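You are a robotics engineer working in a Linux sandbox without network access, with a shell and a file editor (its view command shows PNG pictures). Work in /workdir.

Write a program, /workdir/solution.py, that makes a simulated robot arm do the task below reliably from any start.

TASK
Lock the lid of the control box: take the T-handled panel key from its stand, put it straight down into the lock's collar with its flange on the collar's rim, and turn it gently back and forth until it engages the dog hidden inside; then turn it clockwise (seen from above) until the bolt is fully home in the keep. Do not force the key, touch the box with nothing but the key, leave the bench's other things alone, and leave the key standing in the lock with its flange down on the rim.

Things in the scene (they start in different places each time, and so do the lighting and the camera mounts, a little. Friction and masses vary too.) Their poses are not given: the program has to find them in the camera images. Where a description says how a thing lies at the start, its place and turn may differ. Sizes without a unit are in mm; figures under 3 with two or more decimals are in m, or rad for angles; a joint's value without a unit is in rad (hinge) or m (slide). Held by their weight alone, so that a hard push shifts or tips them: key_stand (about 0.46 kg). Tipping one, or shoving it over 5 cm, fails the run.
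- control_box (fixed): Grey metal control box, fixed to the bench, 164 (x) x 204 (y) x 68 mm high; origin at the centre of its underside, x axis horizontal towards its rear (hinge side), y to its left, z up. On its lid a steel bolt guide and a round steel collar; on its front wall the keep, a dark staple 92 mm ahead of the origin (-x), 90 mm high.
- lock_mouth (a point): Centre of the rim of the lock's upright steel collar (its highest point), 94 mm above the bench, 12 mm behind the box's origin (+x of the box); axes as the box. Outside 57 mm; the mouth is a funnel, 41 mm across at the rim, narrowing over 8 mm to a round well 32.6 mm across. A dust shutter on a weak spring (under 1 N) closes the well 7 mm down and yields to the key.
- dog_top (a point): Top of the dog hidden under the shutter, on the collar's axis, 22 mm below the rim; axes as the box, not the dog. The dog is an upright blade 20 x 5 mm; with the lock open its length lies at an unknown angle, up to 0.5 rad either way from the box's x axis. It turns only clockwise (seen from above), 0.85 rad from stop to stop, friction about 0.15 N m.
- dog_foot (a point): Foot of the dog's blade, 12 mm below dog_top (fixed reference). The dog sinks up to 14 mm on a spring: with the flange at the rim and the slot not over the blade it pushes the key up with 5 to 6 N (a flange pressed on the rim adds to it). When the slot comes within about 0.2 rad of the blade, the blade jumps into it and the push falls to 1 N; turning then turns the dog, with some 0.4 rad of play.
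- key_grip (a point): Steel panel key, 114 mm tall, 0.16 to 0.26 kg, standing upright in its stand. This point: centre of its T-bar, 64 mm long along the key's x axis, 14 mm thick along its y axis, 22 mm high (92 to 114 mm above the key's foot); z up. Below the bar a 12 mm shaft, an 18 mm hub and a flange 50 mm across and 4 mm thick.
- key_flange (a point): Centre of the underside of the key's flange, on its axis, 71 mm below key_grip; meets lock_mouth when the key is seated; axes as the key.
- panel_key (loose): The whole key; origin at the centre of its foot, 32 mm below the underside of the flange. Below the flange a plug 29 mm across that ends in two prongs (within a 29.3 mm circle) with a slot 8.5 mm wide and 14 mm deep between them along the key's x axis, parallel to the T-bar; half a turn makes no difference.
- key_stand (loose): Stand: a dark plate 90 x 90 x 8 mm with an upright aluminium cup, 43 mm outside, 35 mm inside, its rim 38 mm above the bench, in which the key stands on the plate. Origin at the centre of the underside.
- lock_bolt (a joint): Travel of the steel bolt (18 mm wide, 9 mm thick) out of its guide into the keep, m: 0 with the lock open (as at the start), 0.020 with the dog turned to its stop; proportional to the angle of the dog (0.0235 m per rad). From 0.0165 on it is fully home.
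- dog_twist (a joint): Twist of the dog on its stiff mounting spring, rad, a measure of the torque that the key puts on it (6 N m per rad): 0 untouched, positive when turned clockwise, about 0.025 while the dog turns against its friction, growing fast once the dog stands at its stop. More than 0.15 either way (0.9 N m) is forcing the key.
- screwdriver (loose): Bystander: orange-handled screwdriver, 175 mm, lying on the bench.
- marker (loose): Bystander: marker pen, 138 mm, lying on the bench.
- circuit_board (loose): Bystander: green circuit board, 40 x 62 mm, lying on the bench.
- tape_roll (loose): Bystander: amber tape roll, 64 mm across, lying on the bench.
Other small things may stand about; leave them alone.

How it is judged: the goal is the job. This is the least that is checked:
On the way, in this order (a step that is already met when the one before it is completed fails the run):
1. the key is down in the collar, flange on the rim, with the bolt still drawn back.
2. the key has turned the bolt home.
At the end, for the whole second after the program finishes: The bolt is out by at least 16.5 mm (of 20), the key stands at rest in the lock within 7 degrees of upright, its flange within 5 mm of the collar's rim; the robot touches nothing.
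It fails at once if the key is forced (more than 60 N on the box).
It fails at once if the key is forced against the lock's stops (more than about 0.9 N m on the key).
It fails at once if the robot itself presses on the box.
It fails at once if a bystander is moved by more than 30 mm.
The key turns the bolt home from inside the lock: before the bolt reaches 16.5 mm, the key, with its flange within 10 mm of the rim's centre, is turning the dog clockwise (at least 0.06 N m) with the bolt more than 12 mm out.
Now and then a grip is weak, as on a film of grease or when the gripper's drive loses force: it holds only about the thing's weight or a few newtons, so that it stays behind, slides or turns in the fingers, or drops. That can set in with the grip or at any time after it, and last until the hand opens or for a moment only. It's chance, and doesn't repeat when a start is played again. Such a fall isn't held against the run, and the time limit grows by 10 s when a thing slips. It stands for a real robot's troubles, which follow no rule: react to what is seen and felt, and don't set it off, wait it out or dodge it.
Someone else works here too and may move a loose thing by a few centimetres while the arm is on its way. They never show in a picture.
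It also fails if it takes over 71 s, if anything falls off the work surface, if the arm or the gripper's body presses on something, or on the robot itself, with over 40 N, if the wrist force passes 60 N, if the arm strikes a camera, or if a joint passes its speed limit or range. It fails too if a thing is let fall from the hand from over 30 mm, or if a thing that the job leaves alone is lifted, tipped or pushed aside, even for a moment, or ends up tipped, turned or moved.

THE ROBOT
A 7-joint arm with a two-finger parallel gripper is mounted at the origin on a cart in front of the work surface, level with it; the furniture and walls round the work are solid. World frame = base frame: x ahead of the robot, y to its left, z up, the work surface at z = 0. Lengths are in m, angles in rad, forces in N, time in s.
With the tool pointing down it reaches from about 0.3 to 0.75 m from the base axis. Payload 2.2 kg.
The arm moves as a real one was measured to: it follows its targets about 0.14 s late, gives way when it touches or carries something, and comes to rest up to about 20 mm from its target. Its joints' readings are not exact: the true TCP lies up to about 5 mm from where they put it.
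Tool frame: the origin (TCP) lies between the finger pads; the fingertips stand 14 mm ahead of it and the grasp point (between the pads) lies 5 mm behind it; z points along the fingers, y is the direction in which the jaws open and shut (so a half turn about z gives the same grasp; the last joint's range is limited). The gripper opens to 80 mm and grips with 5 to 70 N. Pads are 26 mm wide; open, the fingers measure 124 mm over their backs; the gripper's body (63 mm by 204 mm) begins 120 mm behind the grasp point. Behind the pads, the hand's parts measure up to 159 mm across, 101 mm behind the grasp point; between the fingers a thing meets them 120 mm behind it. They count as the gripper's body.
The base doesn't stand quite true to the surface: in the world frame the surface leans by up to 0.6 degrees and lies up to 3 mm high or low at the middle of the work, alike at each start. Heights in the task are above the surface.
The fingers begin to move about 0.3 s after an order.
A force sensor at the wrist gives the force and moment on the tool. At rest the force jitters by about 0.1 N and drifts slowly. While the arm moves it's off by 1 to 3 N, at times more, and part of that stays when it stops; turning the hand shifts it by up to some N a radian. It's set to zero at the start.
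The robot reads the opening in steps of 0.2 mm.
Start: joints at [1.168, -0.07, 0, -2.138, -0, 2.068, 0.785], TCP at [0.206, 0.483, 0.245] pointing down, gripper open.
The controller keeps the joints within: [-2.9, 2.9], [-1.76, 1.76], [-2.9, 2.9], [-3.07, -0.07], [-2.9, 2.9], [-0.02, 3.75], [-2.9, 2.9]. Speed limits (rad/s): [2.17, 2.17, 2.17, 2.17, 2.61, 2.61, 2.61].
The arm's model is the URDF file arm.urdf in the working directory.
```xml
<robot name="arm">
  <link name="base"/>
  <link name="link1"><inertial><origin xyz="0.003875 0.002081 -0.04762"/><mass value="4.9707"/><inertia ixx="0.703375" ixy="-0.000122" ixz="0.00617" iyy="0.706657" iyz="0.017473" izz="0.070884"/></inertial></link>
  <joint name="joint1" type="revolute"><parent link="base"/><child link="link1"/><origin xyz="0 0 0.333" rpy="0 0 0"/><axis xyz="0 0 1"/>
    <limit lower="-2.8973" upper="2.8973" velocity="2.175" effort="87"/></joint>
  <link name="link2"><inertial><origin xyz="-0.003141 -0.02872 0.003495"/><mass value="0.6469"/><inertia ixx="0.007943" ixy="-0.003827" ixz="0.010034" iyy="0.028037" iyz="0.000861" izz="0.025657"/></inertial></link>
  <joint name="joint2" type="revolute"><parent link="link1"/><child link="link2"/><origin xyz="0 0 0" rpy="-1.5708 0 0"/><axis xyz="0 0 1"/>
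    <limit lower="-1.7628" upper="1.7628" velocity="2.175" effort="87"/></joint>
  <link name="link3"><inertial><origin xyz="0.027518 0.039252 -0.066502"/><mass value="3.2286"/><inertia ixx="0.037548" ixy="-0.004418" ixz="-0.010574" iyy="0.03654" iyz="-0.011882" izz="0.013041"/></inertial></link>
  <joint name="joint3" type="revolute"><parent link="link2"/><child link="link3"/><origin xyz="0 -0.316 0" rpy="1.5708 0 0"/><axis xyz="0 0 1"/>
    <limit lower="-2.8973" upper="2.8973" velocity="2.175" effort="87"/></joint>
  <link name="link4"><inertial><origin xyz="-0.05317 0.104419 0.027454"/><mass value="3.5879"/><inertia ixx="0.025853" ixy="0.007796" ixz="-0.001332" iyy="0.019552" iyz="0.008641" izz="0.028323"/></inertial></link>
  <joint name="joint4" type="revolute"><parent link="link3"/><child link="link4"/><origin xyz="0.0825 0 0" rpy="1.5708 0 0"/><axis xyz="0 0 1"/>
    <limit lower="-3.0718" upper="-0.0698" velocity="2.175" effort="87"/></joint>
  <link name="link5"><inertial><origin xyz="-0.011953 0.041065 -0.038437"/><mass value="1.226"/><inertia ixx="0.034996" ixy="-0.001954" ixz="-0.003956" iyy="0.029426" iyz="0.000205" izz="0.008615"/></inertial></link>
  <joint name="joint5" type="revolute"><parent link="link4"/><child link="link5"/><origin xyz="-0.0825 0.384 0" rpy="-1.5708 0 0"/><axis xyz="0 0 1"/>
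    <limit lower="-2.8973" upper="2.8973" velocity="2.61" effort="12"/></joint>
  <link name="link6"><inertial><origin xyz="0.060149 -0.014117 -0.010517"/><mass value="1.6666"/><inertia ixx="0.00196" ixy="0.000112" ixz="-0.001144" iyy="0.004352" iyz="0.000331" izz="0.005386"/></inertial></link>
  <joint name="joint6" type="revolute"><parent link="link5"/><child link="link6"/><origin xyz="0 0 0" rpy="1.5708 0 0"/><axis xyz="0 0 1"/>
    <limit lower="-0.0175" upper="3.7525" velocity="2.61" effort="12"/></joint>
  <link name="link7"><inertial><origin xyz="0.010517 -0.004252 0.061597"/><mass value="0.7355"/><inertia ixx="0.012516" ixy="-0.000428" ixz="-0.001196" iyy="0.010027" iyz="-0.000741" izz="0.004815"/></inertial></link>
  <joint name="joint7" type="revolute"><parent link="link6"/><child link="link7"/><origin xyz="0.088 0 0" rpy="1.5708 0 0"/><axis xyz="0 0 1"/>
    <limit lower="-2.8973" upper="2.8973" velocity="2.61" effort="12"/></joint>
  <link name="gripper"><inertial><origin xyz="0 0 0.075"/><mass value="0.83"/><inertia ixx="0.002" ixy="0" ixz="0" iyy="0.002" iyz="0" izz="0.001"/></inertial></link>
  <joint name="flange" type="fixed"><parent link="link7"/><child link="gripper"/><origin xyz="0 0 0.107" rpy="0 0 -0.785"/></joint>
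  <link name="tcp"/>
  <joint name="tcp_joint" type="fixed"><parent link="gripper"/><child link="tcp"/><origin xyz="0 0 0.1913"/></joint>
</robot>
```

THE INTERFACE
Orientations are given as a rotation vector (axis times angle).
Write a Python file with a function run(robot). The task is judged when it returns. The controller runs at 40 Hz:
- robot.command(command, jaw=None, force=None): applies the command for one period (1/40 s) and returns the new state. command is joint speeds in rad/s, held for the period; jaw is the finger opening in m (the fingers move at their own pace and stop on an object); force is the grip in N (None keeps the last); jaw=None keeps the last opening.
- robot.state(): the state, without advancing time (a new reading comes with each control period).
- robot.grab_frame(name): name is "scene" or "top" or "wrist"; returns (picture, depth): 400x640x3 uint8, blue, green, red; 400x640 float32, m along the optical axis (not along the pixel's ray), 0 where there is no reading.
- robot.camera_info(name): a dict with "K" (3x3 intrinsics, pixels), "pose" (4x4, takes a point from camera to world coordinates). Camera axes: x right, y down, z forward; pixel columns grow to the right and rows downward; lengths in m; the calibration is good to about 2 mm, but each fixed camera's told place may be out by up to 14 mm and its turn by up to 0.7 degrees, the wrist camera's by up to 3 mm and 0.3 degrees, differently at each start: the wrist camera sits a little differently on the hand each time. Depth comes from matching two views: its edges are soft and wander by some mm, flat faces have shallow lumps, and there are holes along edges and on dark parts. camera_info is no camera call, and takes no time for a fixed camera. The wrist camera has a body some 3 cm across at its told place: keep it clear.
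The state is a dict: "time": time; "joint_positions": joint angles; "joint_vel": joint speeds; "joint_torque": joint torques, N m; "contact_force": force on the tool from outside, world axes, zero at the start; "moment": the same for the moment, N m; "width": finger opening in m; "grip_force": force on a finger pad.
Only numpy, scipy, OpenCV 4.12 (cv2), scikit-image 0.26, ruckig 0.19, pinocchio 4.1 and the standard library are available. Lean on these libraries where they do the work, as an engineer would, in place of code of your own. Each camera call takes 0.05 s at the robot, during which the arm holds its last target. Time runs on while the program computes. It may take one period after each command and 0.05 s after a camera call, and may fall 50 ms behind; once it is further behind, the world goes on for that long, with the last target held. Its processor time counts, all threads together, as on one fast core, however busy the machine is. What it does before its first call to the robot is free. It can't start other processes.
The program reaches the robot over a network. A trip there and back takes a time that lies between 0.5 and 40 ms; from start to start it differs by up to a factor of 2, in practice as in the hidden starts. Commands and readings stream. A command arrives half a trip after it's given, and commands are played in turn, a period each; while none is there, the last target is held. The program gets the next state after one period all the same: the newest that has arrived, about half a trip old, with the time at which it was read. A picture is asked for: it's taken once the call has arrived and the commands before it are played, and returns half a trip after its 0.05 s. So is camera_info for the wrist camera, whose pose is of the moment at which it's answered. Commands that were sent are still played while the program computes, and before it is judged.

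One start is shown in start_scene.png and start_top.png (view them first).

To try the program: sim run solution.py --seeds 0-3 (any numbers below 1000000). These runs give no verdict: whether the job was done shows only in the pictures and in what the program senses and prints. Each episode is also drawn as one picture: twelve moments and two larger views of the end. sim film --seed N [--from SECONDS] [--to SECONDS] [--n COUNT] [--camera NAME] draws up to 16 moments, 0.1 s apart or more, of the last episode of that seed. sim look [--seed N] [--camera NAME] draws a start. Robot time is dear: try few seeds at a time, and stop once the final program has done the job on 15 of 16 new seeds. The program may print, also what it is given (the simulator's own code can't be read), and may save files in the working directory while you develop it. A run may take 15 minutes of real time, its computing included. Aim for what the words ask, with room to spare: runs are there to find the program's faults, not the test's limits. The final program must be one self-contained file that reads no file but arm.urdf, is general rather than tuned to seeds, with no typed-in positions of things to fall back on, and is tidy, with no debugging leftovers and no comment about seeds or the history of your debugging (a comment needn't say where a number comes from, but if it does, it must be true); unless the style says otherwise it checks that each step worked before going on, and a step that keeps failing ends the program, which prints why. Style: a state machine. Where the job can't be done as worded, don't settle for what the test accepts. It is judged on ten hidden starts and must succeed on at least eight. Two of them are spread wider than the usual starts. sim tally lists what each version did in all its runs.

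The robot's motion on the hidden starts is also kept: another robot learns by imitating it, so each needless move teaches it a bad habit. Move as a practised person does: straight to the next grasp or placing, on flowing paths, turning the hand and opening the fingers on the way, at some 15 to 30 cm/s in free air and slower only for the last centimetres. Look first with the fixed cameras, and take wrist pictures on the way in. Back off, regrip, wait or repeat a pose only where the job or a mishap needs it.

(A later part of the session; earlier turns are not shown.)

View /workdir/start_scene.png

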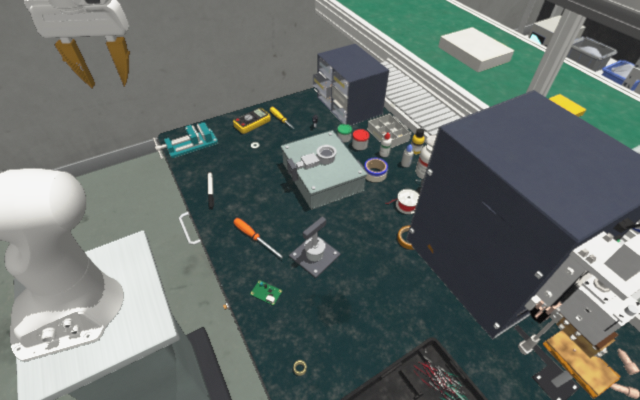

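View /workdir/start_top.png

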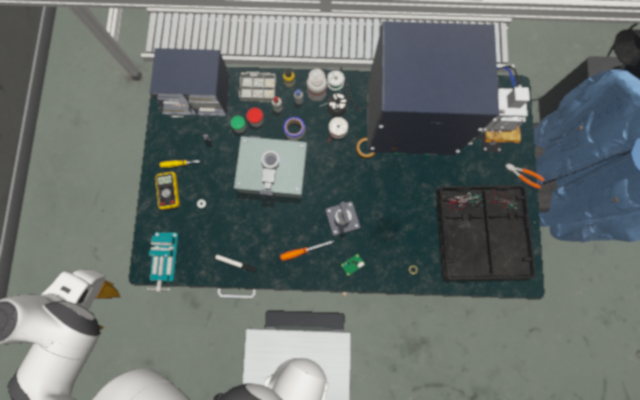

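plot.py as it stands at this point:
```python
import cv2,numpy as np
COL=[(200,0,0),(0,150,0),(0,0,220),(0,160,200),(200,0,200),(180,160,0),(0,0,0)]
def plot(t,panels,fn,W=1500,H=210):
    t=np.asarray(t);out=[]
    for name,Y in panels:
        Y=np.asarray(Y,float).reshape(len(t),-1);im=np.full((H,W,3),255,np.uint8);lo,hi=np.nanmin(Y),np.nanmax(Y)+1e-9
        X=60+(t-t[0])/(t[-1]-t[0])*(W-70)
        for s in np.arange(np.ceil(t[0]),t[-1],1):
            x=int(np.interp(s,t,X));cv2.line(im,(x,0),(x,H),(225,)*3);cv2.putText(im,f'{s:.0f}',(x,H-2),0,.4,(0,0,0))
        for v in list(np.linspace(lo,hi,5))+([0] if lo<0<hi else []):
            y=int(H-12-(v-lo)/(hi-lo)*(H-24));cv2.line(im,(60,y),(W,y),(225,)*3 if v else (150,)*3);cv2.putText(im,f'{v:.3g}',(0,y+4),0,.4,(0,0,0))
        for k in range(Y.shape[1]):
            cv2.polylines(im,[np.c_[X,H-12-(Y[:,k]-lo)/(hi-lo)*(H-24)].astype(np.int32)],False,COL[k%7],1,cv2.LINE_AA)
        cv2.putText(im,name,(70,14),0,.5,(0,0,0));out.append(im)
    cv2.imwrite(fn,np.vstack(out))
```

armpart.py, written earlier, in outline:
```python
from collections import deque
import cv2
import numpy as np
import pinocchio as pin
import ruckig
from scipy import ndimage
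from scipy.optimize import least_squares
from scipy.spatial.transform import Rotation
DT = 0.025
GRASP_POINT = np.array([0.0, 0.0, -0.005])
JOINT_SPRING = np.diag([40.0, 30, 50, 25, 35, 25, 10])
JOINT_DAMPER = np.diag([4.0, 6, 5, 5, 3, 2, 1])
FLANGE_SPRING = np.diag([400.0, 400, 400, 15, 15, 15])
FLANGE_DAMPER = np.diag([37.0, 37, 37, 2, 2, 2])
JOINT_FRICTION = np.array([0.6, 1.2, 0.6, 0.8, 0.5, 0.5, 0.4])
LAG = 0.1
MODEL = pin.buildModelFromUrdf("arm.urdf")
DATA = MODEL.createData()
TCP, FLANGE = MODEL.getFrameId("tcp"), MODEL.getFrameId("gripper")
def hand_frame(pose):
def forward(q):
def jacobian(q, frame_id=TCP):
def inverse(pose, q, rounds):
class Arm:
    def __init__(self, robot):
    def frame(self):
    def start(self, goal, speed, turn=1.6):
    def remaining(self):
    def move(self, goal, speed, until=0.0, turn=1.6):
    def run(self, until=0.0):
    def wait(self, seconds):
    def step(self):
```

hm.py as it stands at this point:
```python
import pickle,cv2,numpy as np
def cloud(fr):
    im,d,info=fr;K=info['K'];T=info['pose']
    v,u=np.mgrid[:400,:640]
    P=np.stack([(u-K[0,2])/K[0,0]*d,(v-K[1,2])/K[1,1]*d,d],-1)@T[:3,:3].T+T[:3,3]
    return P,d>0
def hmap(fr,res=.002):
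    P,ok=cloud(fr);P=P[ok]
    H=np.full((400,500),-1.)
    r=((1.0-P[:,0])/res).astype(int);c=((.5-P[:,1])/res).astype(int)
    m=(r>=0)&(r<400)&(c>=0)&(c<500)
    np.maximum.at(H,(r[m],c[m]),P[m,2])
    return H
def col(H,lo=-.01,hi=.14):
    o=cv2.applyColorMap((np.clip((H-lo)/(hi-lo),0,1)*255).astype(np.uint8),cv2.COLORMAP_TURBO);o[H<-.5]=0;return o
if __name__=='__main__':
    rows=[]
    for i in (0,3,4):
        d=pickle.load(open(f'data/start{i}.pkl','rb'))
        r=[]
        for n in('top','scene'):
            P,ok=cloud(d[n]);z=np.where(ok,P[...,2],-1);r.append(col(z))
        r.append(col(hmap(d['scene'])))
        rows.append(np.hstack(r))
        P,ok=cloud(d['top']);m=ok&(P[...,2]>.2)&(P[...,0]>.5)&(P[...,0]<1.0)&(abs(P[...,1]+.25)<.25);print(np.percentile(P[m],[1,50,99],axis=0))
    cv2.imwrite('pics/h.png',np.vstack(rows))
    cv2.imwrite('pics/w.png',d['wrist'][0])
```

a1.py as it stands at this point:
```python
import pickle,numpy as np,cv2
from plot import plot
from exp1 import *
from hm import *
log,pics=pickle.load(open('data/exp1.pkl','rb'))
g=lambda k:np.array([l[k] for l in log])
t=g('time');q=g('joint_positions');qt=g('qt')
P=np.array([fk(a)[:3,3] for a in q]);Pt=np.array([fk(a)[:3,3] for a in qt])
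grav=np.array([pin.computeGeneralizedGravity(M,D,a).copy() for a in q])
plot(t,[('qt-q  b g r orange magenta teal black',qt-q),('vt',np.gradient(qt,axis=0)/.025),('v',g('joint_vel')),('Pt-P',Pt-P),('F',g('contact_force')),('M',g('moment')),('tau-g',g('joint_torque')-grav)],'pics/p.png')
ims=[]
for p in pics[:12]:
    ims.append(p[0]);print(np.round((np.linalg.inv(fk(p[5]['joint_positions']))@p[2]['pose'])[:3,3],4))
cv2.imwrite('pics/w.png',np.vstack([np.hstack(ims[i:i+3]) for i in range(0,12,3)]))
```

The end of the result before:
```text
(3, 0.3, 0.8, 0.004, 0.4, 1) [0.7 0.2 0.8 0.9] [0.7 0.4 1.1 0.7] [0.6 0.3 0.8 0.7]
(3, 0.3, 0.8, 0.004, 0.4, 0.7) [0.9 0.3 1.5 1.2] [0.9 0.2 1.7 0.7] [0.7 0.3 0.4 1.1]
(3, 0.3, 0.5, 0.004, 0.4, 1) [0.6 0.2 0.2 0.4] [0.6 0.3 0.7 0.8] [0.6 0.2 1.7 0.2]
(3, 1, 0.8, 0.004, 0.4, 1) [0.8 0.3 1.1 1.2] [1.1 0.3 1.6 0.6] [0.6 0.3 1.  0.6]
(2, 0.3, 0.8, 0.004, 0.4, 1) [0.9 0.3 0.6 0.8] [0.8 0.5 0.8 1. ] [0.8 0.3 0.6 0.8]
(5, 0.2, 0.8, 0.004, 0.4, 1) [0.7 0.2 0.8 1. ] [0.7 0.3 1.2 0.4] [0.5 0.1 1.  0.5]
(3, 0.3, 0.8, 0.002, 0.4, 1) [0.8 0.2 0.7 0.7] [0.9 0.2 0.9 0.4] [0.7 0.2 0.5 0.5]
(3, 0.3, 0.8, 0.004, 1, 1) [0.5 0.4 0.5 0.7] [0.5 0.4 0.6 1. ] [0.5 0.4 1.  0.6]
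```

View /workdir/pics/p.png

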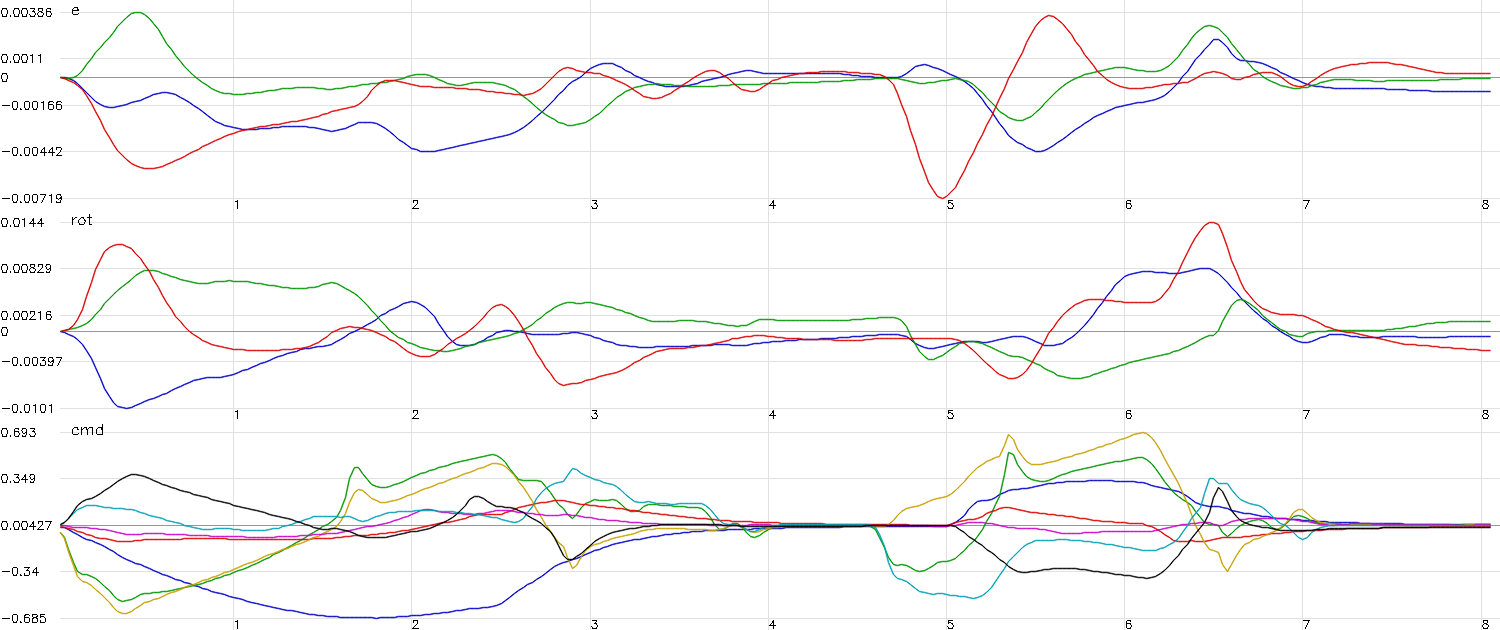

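```bash
cd /workdir; sed -i 's/^KI,V0.*/KI,V0,FC,FW,FA,MA=3,.3,.7,.003,.5,1/' armpart.py; cat > rec.py <<'E'

import pickle as _pickle, os as _os, traceback as _tb, time as _time
class _Rec:
    def __init__(s,r): s.r=r;s.log=[];s.pics=[];s.info={};s.extra={}
    def state(s): return s.r.state()
    def command(s,c,jaw=None,force=None):
        st=s.r.command(c,jaw=jaw,force=force);s.log.append(dict(st,cmd=np.array(c),jaw=jaw));return st
    def camera_info(s,n):
        i=s.r.camera_info(n);s.info.setdefault(n,(i,s.r.state()));return i
    def grab_frame(s,n):
        t=s.r.state()['time'];f=s.r.grab_frame(n);s.pics.append(dict(name=n,im=f[0],d=f[1],t0=t,s=s.r.state()));return f
_run=run
def run(robot):
    r=_Rec(robot)
    try:_run(r)
    except Exception:_tb.print_exc()
    tag='%04d'%(int(abs(r.info['wrist'][0]['K'][0,0]*1e4+r.info['wrist'][0]['pose'][0,3]*1e7))%10000)
    _pickle.dump(dict(log=r.log,pics=r.pics,info=r.info),open(f'data/r{tag}.pkl','wb'));print('log',tag)
E
cat > e2.py <<'E'

def run(robot):
    a=Arm(robot);ci=robot.camera_info('wrist');X=np.linalg.inv(a.frame)@ci['pose'];K=ci['K']
    v,u=np.mgrid[:400,:640];rays=np.stack([(u-K[0,2])/K[0,0],(v-K[1,2])/K[1,1],np.ones((400,640))],-1).astype('f4')
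    def look():
        im,d=robot.grab_frame('wrist');a.record(robot.state());t=a.state['time']-.052
        ts=[s['time'] for s in a.history];q=np.array([np.interp(t,ts,[s['joint_positions'][j] for s in a.history]) for j in range(7)])
        T=forward(q)@X;return (rays*d[...,None])[d>0]@T[:3,:3].T+T[:3,3]
    def key(P,c):
        P=P[(np.hypot(*(P[:,:2]-c).T)<.05)&(P[:,2]>.112)&(P[:,2]<.128)];z=np.median(P[:,2]);P=P[P[:,2]>z-.004]
        m=P.mean(0);w,V=np.linalg.eigh(np.cov(P[:,:2].T));print('key',m,z,np.arctan(V[1,1]/V[0,1]),np.sqrt(w*12));return np.r_[m[:2],z-.011,np.arctan(V[1,1]/V[0,1]),0]
    def collar(P):
        P=P[(np.hypot(P[:,0]-.63,P[:,1]-.043)<.05)&(P[:,2]<.1)];lid=np.median(P[P[:,2]<.078,2]);R=P[P[:,2]>lid+.0235]
        c=least_squares(lambda c:np.hypot(*(R[:,:2]-c).T)-.0245,R[:,:2].mean(0),loss='soft_l1',f_scale=.003).x;print('collar',c,np.median(R[:,2]),len(R));return np.r_[c,np.median(R[:,2])]
    up=np.array([0,0,1,0,0.]);a.jaw=.06
    g=np.array([.446,-.158,.111,-.62,0])
    a.move(g+.095*up,.28,.02);g=key(look(),g[:2]);a.move(g+.04*up,.15,.012);g=key(look(),g[:2]);a.move(g,.08,.006)
    a.jaw=0;a.grip=50;a.wait(1.2);look()
    a.move(g+.117*up,.2,.06);look();a.move([.63,.043,g[2]+.117,.1,0],.25,.09);c=collar(look());a.move([c[0],c[1],g[2]+.117,.1,0],.25,.01);collar(look())
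    a.move([c[0],c[1],c[2]+.071+.036,.1,0],.06);a.wait(.2);collar(look())
    f0=np.mean([s['contact_force'][2] for s in list(a.history)[-6:]]);a.soft=True;z=a.goal[2]
    def press(F):
        nonlocal z
        z-=DT*np.clip(.007*(F-(a.state['contact_force'][2]-f0)),-.04,.04)
        a.goal[2]=a.frame[2,3];J=jacobian(a.q_ref);Jf=jacobian(a.q_ref,FLANGE)
        kz=1/(J[2]@np.linalg.solve(JOINT_SPRING+Jf.T@FLANGE_SPRING@Jf,J[2]));a.push=kz*(a.goal[2]-z);a.step()
    for _ in range(110):press(9)
    print('seat',a.frame[:3,3]-c,a.state['time'],a.push);look()
    m0=a.state['moment'][2]
    for sgn,lim in((1,.4),(-1,-1.8)):
        w=0
        while sgn*(lim-a.goal[3])>0 and abs(a.state['moment'][2]-m0)<.45:
            w=min(w+.05,.4);a.goal[3]+=sgn*w*DT;press(9)
    for _ in range(15):press(9)
    for _ in range(12):a.goal[3]+=.4*DT;press(9)
    for _ in range(20):press(1)
    a.jaw=.05;a.wait(.8);a.push=0;a.soft=False;a.move(a.goal+.08*up,.15);look()
E
cat armpart.py e2.py rec.py > exp2.py; sim run exp2.py --seeds 0
```

```text
seed 0: ran (21.32 s, 0.05 s of it while the program computed)
  peaks (forces smoothed over 0.04 s; joint_speed as a share of its limit): {'wrist_N': 10.31, 'joint_speed': 0.32}
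  printed:
    key [ 0.44804299 -0.15466472  0.12306345] 0.12311349701296126 -0.5403944725654896 [0.01123337 0.05965889]
    key [ 0.44845373 -0.15552036  0.12342441] 0.12343787416167351 -0.5245270269444395 [0.01447614 0.05903294]
    collar [0.62942158 0.0477528 ] 0.09604058457919229 1437
    collar [0.62909407 0.04588274] 0.09595661398658434 1017
    collar [0.62793541 0.04698888] 0.095966205595242 684
    seat [-1.68803229e-03 -3.41733742e-05  9.36401356e-02] 10.5917 9.458104740630793
    log 2883
seed 0 drawn, picture: /workdir/pics/film_14_0.png
1 run
```

```bash
cd /workdir; cat > show.py <<'E'
import sys,pickle,numpy as np,cv2
from plot import plot
from armpart import forward
from hm import col
d=pickle.load(open(f'data/r{sys.argv[1]}.pkl','rb'));log=d['log']
t0=float(sys.argv[2]) if len(sys.argv)>2 else 0;t1=float(sys.argv[3]) if len(sys.argv)>3 else 99
log=[l for l in log if t0<=l['time']<=t1]
g=lambda k:np.array([l[k] for l in log]);T=np.array([forward(q) for q in g('joint_positions')]);t=g('time')
yaw=np.unwrap(np.arctan2(-T[:,0,1],T[:,1,1]))
plot(t,[('z',T[:,2,3]),('speed',np.linalg.norm(np.gradient(T[:,:3,3],t,axis=0),axis=1)),('xy',T[:,:2,3]-T[-1,:2,3]),('yaw',yaw),('F',g('contact_force')),('Fz',g('contact_force')[:,2]),('M',g('moment')),('Mz, tau7',np.c_[g('moment')[:,2],g('joint_torque')[:,6]]),('width, grip/1000',np.c_[g('width'),g('grip_force')/1000])],'pics/p.png',H=180)
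W=[p for p in d['pics'] if p['name']=='wrist' and t0<=p['t0']<=t1][:12]
ims=[]
for p in W:
    im=p['im'].copy();cv2.putText(im,'%.2f'%p['t0'],(5,20),0,.7,(255,255,255),2);ims.append(im)
while len(ims)%3:ims.append(ims[0]*0)
if ims:cv2.imwrite('pics/w.png',np.vstack([np.hstack(ims[i:i+3]) for i in range(0,len(ims),3)]))
E
python3 show.py 2883 3
```

View /workdir/pics/p.png

View /workdir/pics/w.png

View /workdir/pics/film_14_0.png

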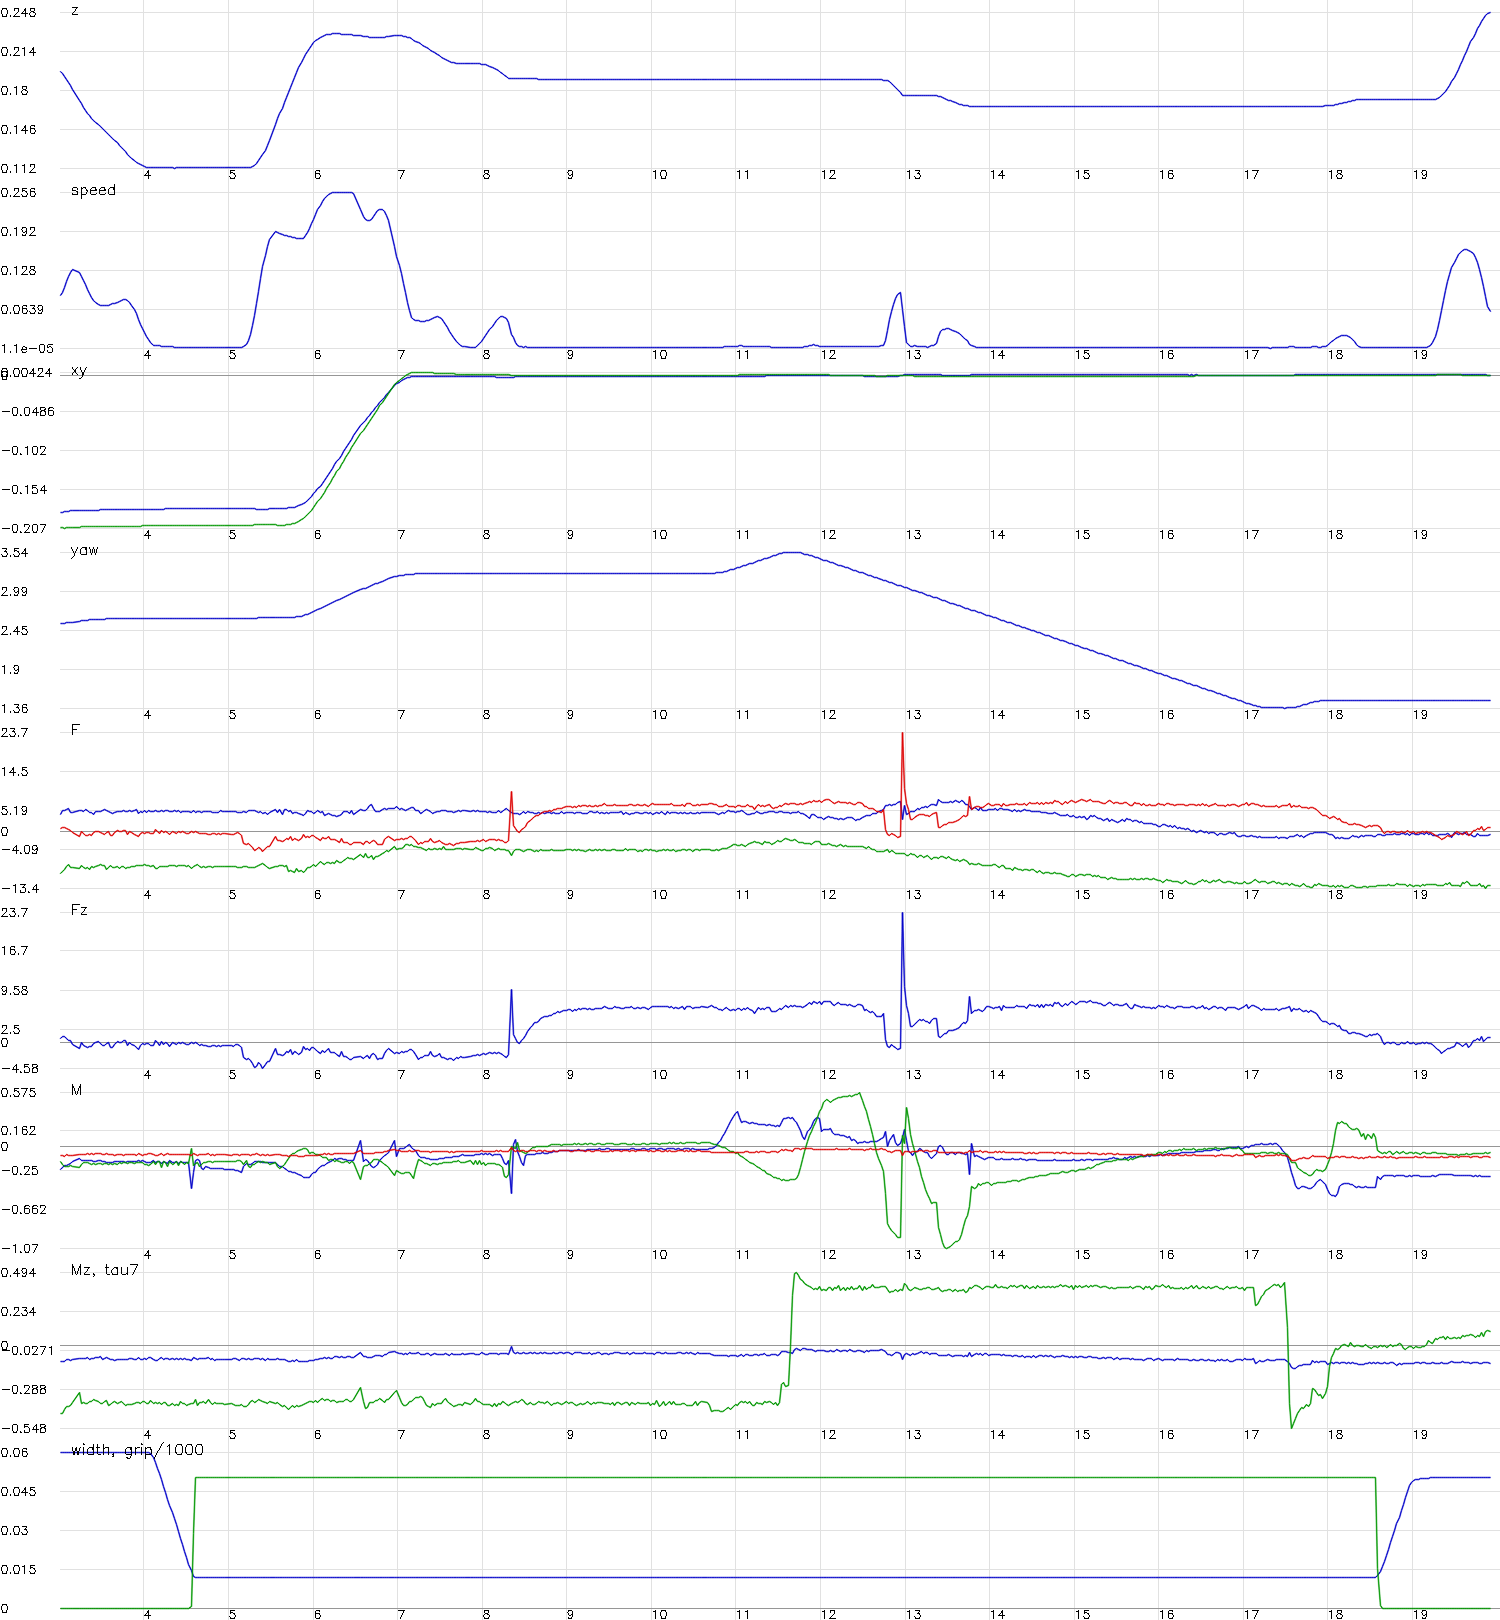

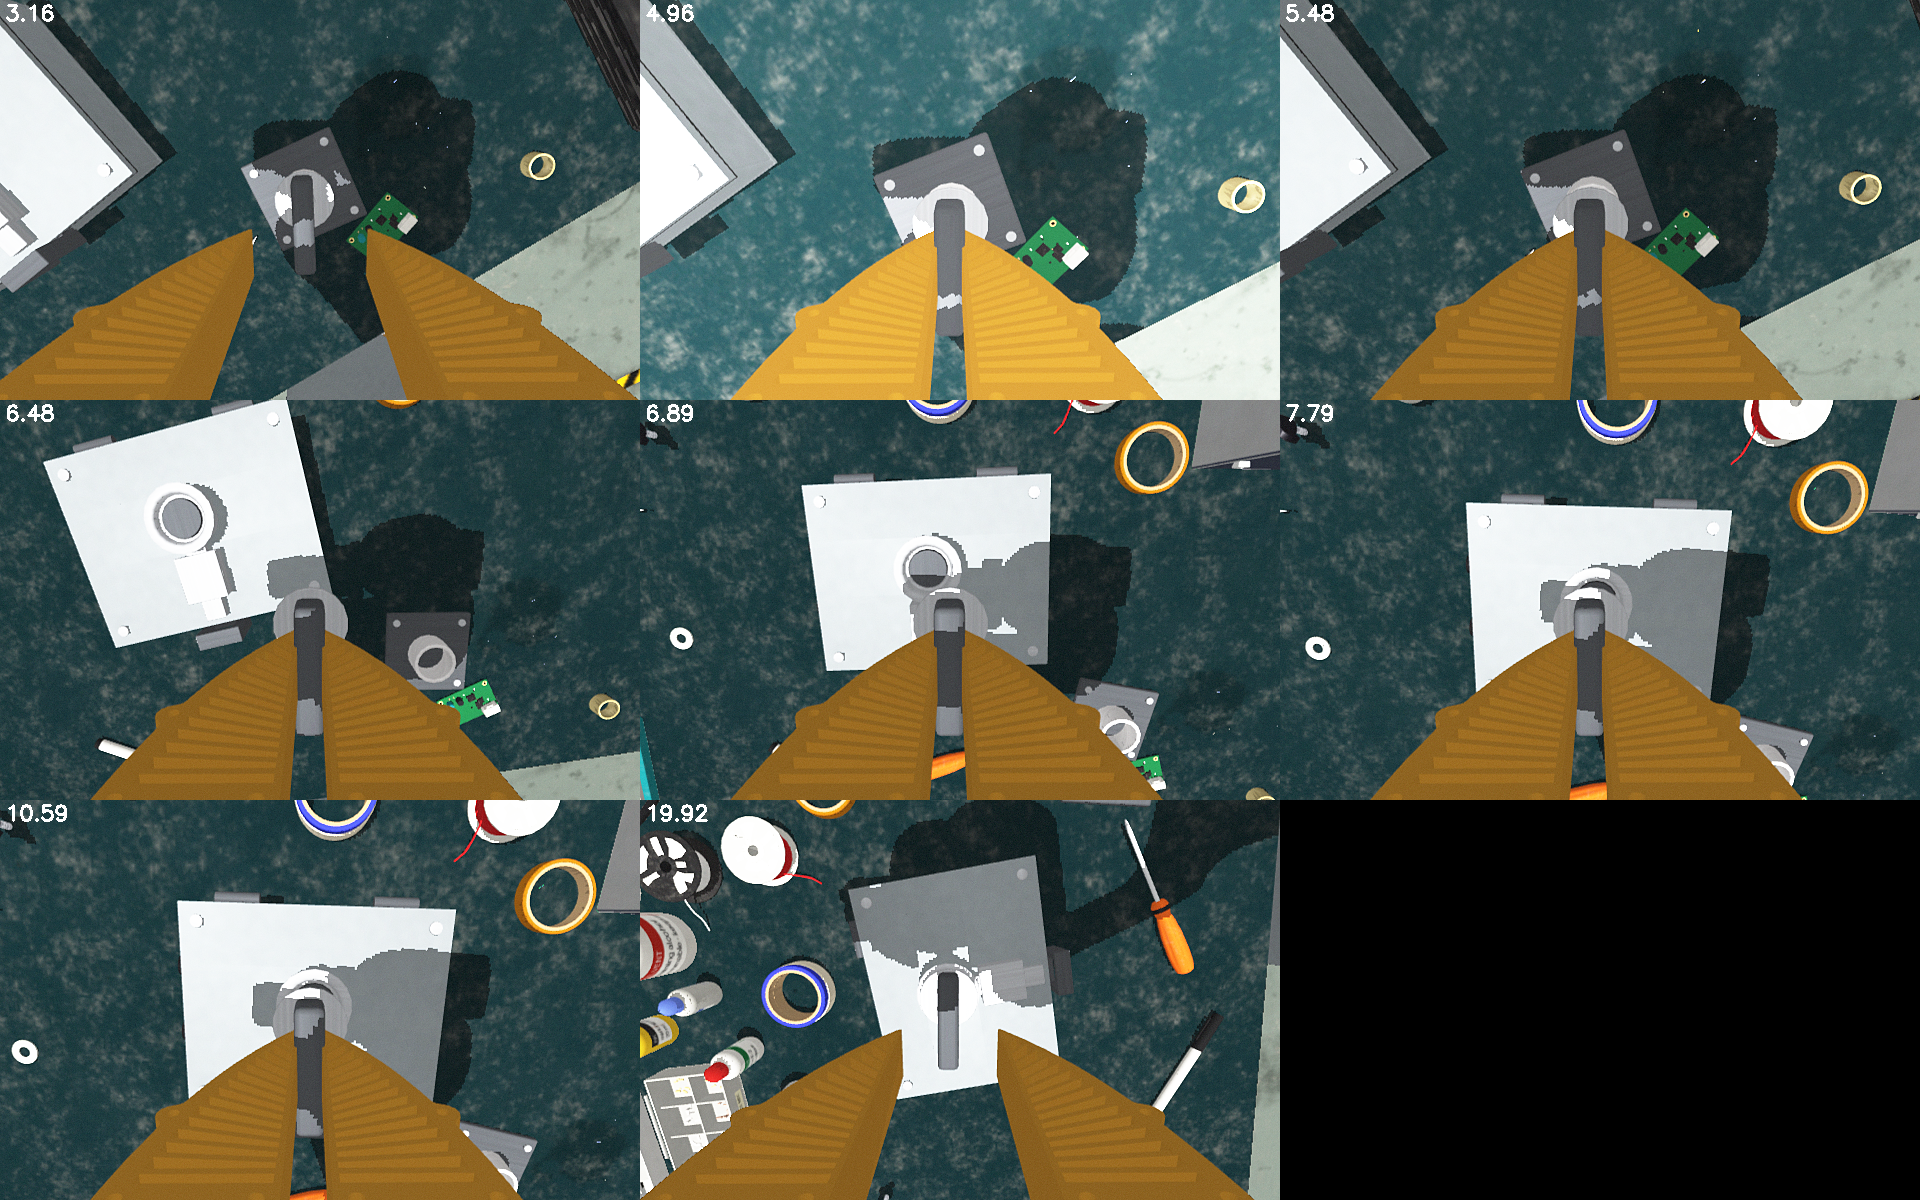

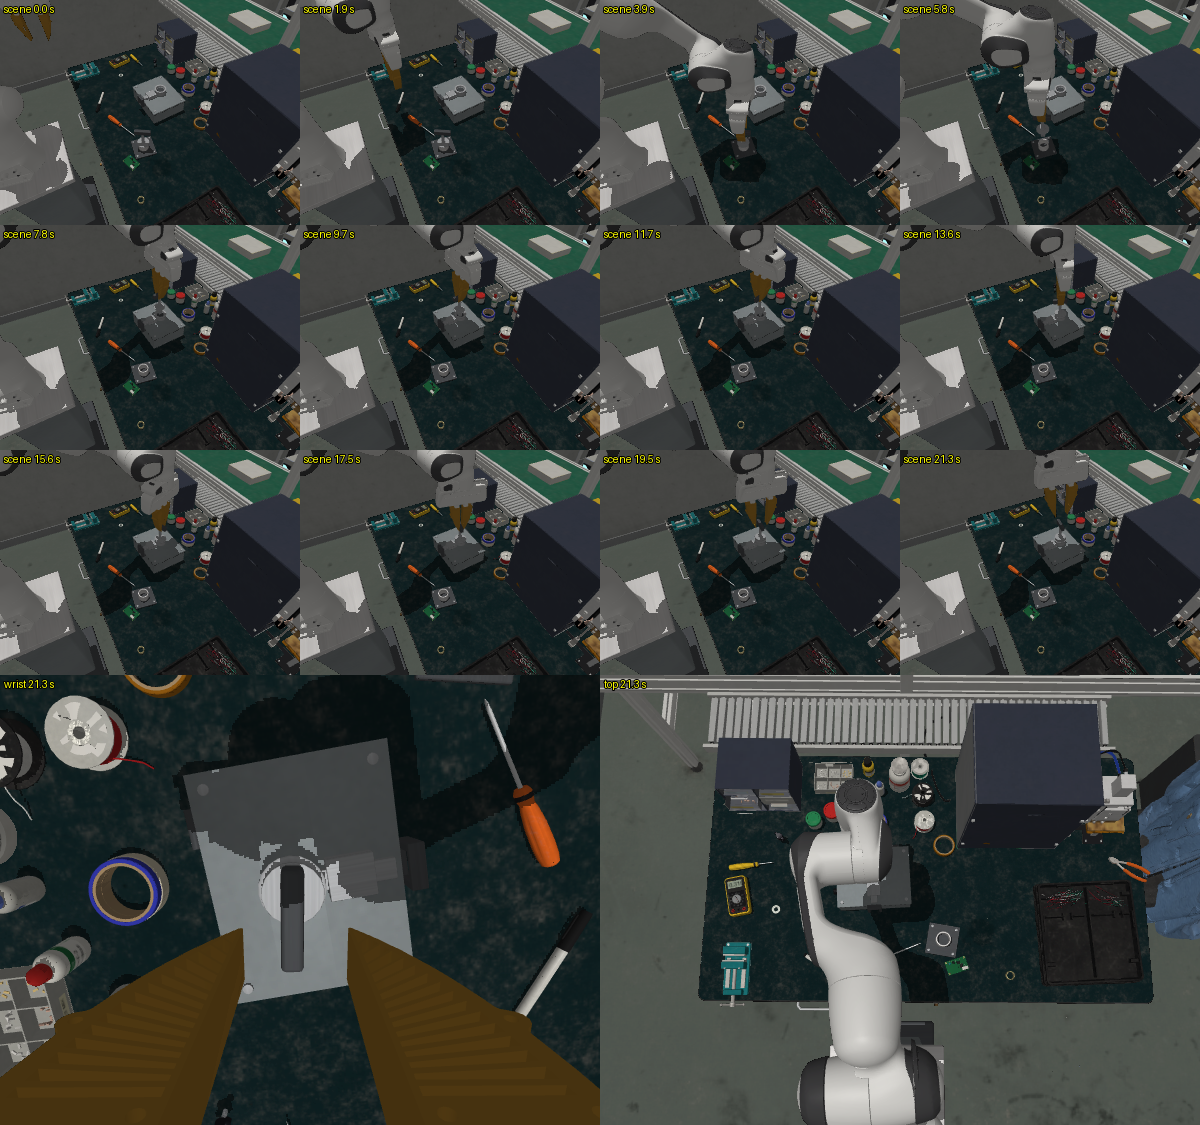

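```bash
cd /workdir; cat > lib.py <<'E'
import pickle,numpy as np,cv2
from armpart import forward
np.set_printoptions(precision=4,suppress=True,linewidth=160)
def load(tag):
    d=pickle.load(open(f'data/r{tag}.pkl','rb'));ci,s=d['info']['wrist'];X=np.linalg.inv(forward(s['joint_positions']))@ci['pose'];K=ci['K']
    v,u=np.mgrid[:400,:640];rays=np.stack([(u-K[0,2])/K[0,0],(v-K[1,2])/K[1,1],np.ones((400,640))],-1)
    S=sorted(d['log']+[p['s'] for p in d['pics']],key=lambda s:s['time']);ts=[s['time'] for s in S];Q=np.array([s['joint_positions'] for s in S])
    W=[p for p in d['pics'] if p['name']=='wrist']
    for p in W:
        p['T']=forward(np.array([np.interp(p['s']['time']-.052,ts,Q[:,j]) for j in range(7)]))
        p['H']=(rays*p['d'][...,None])@X[:3,:3].T+X[:3,3];p['W']=p['H']@p['T'][:3,:3].T+p['T'][:3,3];p['ok']=p['d']>0
    return d,W,X,K
def scat(P,i,j,c,half=.06,S=480,circ=()):
    im=np.full((S,S,3),255,np.uint8);k=S/2/half
    for g in np.arange(-half,half,.01):
        a=int(S/2+g*k);cv2.line(im,(a,0),(a,S),(230,)*3 if abs(g)>1e-6 else (150,)*3);cv2.line(im,(0,a),(S,a),(230,)*3 if abs(g)>1e-6 else (150,)*3)
    a=((P[:,i]-c[i])*k+S/2).astype(int);b=((P[:,j]-c[j])*k+S/2).astype(int);m=(a>=0)&(a<S)&(b>=0)&(b<S)
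    l=3-i-j;C=cv2.applyColorMap(np.clip((P[:,l]-c[l])/half*127+127,0,255).astype(np.uint8)[:,None],cv2.COLORMAP_TURBO)[:,0]
    im[b[m],a[m]]=C[m]
    for (x,y,r) in circ:cv2.circle(im,(int((x-c[i])*k+S/2),int((y-c[j])*k+S/2)),int(r*k),(0,0,0),1)
    return im
E
cat > a5.py <<'E'
from lib import *
from scipy.optimize import least_squares
from hm import col
d,W,X,K=load('2883');print(X)
rows=[]
for p in W[2:]:
    H=p['H'][p['ok']];g=(p['im'][...,2].astype(int)-p['im'][...,0]<30)[p['ok']];H=H[g&(abs(H[:,0])<.045)&(abs(H[:,1])<.04)&(H[:,2]<.11)]
    B=H[(abs(H[:,1])<.005)&(abs(H[:,2]+.011)<.005)];Fl=H[(abs(H[:,2]-.067)<.003)]
    print(p['t0'],'rot',p['T'][:3,2],'pos',p['T'][:3,3])
    if len(B)>100:print('  bar',np.percentile(B[:,0],[1,99]),np.polyfit(B[:,0],B[:,2],1),'fl',np.median(Fl[:,2]),np.percentile(Fl[:,0],99.5),np.percentile(Fl[:,1],[.5,99.5]))
    if p in ():pass
for k in(3,4,6,8):
    p=W[k];H=p['H'][p['ok']];g=(p['im'][...,2].astype(int)-p['im'][...,0]<30)[p['ok']];H=H[g&(abs(H[:,0])<.05)&(abs(H[:,1])<.045)&(H[:,2]<.11)] if k<8 else H[g&(abs(H[:,1])<.04)]-[0,0,.08]
    rows.append(np.vstack([scat(H[H[:,2]<.11],0,1,[0,0,.05],circ=[(0,0,.025)]),scat(H,0,2,[0,0,.04]),cv2.resize(col(np.where(p['ok'],p['H'][...,2],-1),-.03,.13)[150:350,210:410],(480,480),interpolation=0)]))
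cv2.imwrite('pics/z.png',np.hstack(rows))
E
python3 a5.py
```

View /workdir/pics/z.png

```text
[[-0.0007 -0.9716 -0.2366  0.0688]
 [ 1.     -0.0005 -0.0007  0.0014]
 [ 0.0005 -0.2366  0.9716 -0.1662]
 [ 0.      0.      0.      1.    ]]
4.9583 rot [-0.001  -0.0009 -1.    ] pos [ 0.4485 -0.1559  0.1122]
  bar [-0.032   0.0284] [ 0.0001 -0.0109] fl 0.06653416732349487 0.02070688442926995 [-0.0241  0.0227]
5.4833 rot [-0.004   0.0008 -1.    ] pos [ 0.4485 -0.1553  0.1355]
  bar [-0.0322  0.0283] [ 0.001  -0.0109] fl 0.0665590322955503 0.02048060050849827 [-0.0239  0.022 ]
6.4833 rot [ 0.0038  0.0062 -1.    ] pos [ 0.5489 -0.0451  0.2281]
  bar [-0.0316  0.0283] [ 0.0027 -0.0108] fl 0.06652361473996232 0.02021185002619938 [-0.0239  0.022 ]
6.8917 rot [-0.0003  0.0202 -0.9998] pos [0.6063 0.0229 0.2268]
  bar [-0.0317  0.0283] [ 0.0017 -0.0108] fl 0.06652457913507528 0.020785908831731786 [-0.0239  0.0219]
7.7917 rot [-0.0024  0.0055 -1.    ] pos [0.6283 0.0489 0.2033]
  bar [-0.0322  0.0283] [ 0.0029 -0.0108] fl 0.06654167930481197 0.020812272701119502 [-0.0246  0.0221]
10.5917 rot [-0.0054 -0.0002 -1.    ] pos [0.6277 0.0477 0.1897]
  bar [-0.0319  0.0282] [ 0.0046 -0.0109] fl 0.06651316704646387 0.020838921761448134 [-0.0242  0.022 ]
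19.9167 rot [ 0.0029 -0.0015 -1.    ] pos [0.63   0.0476 0.2486]
```

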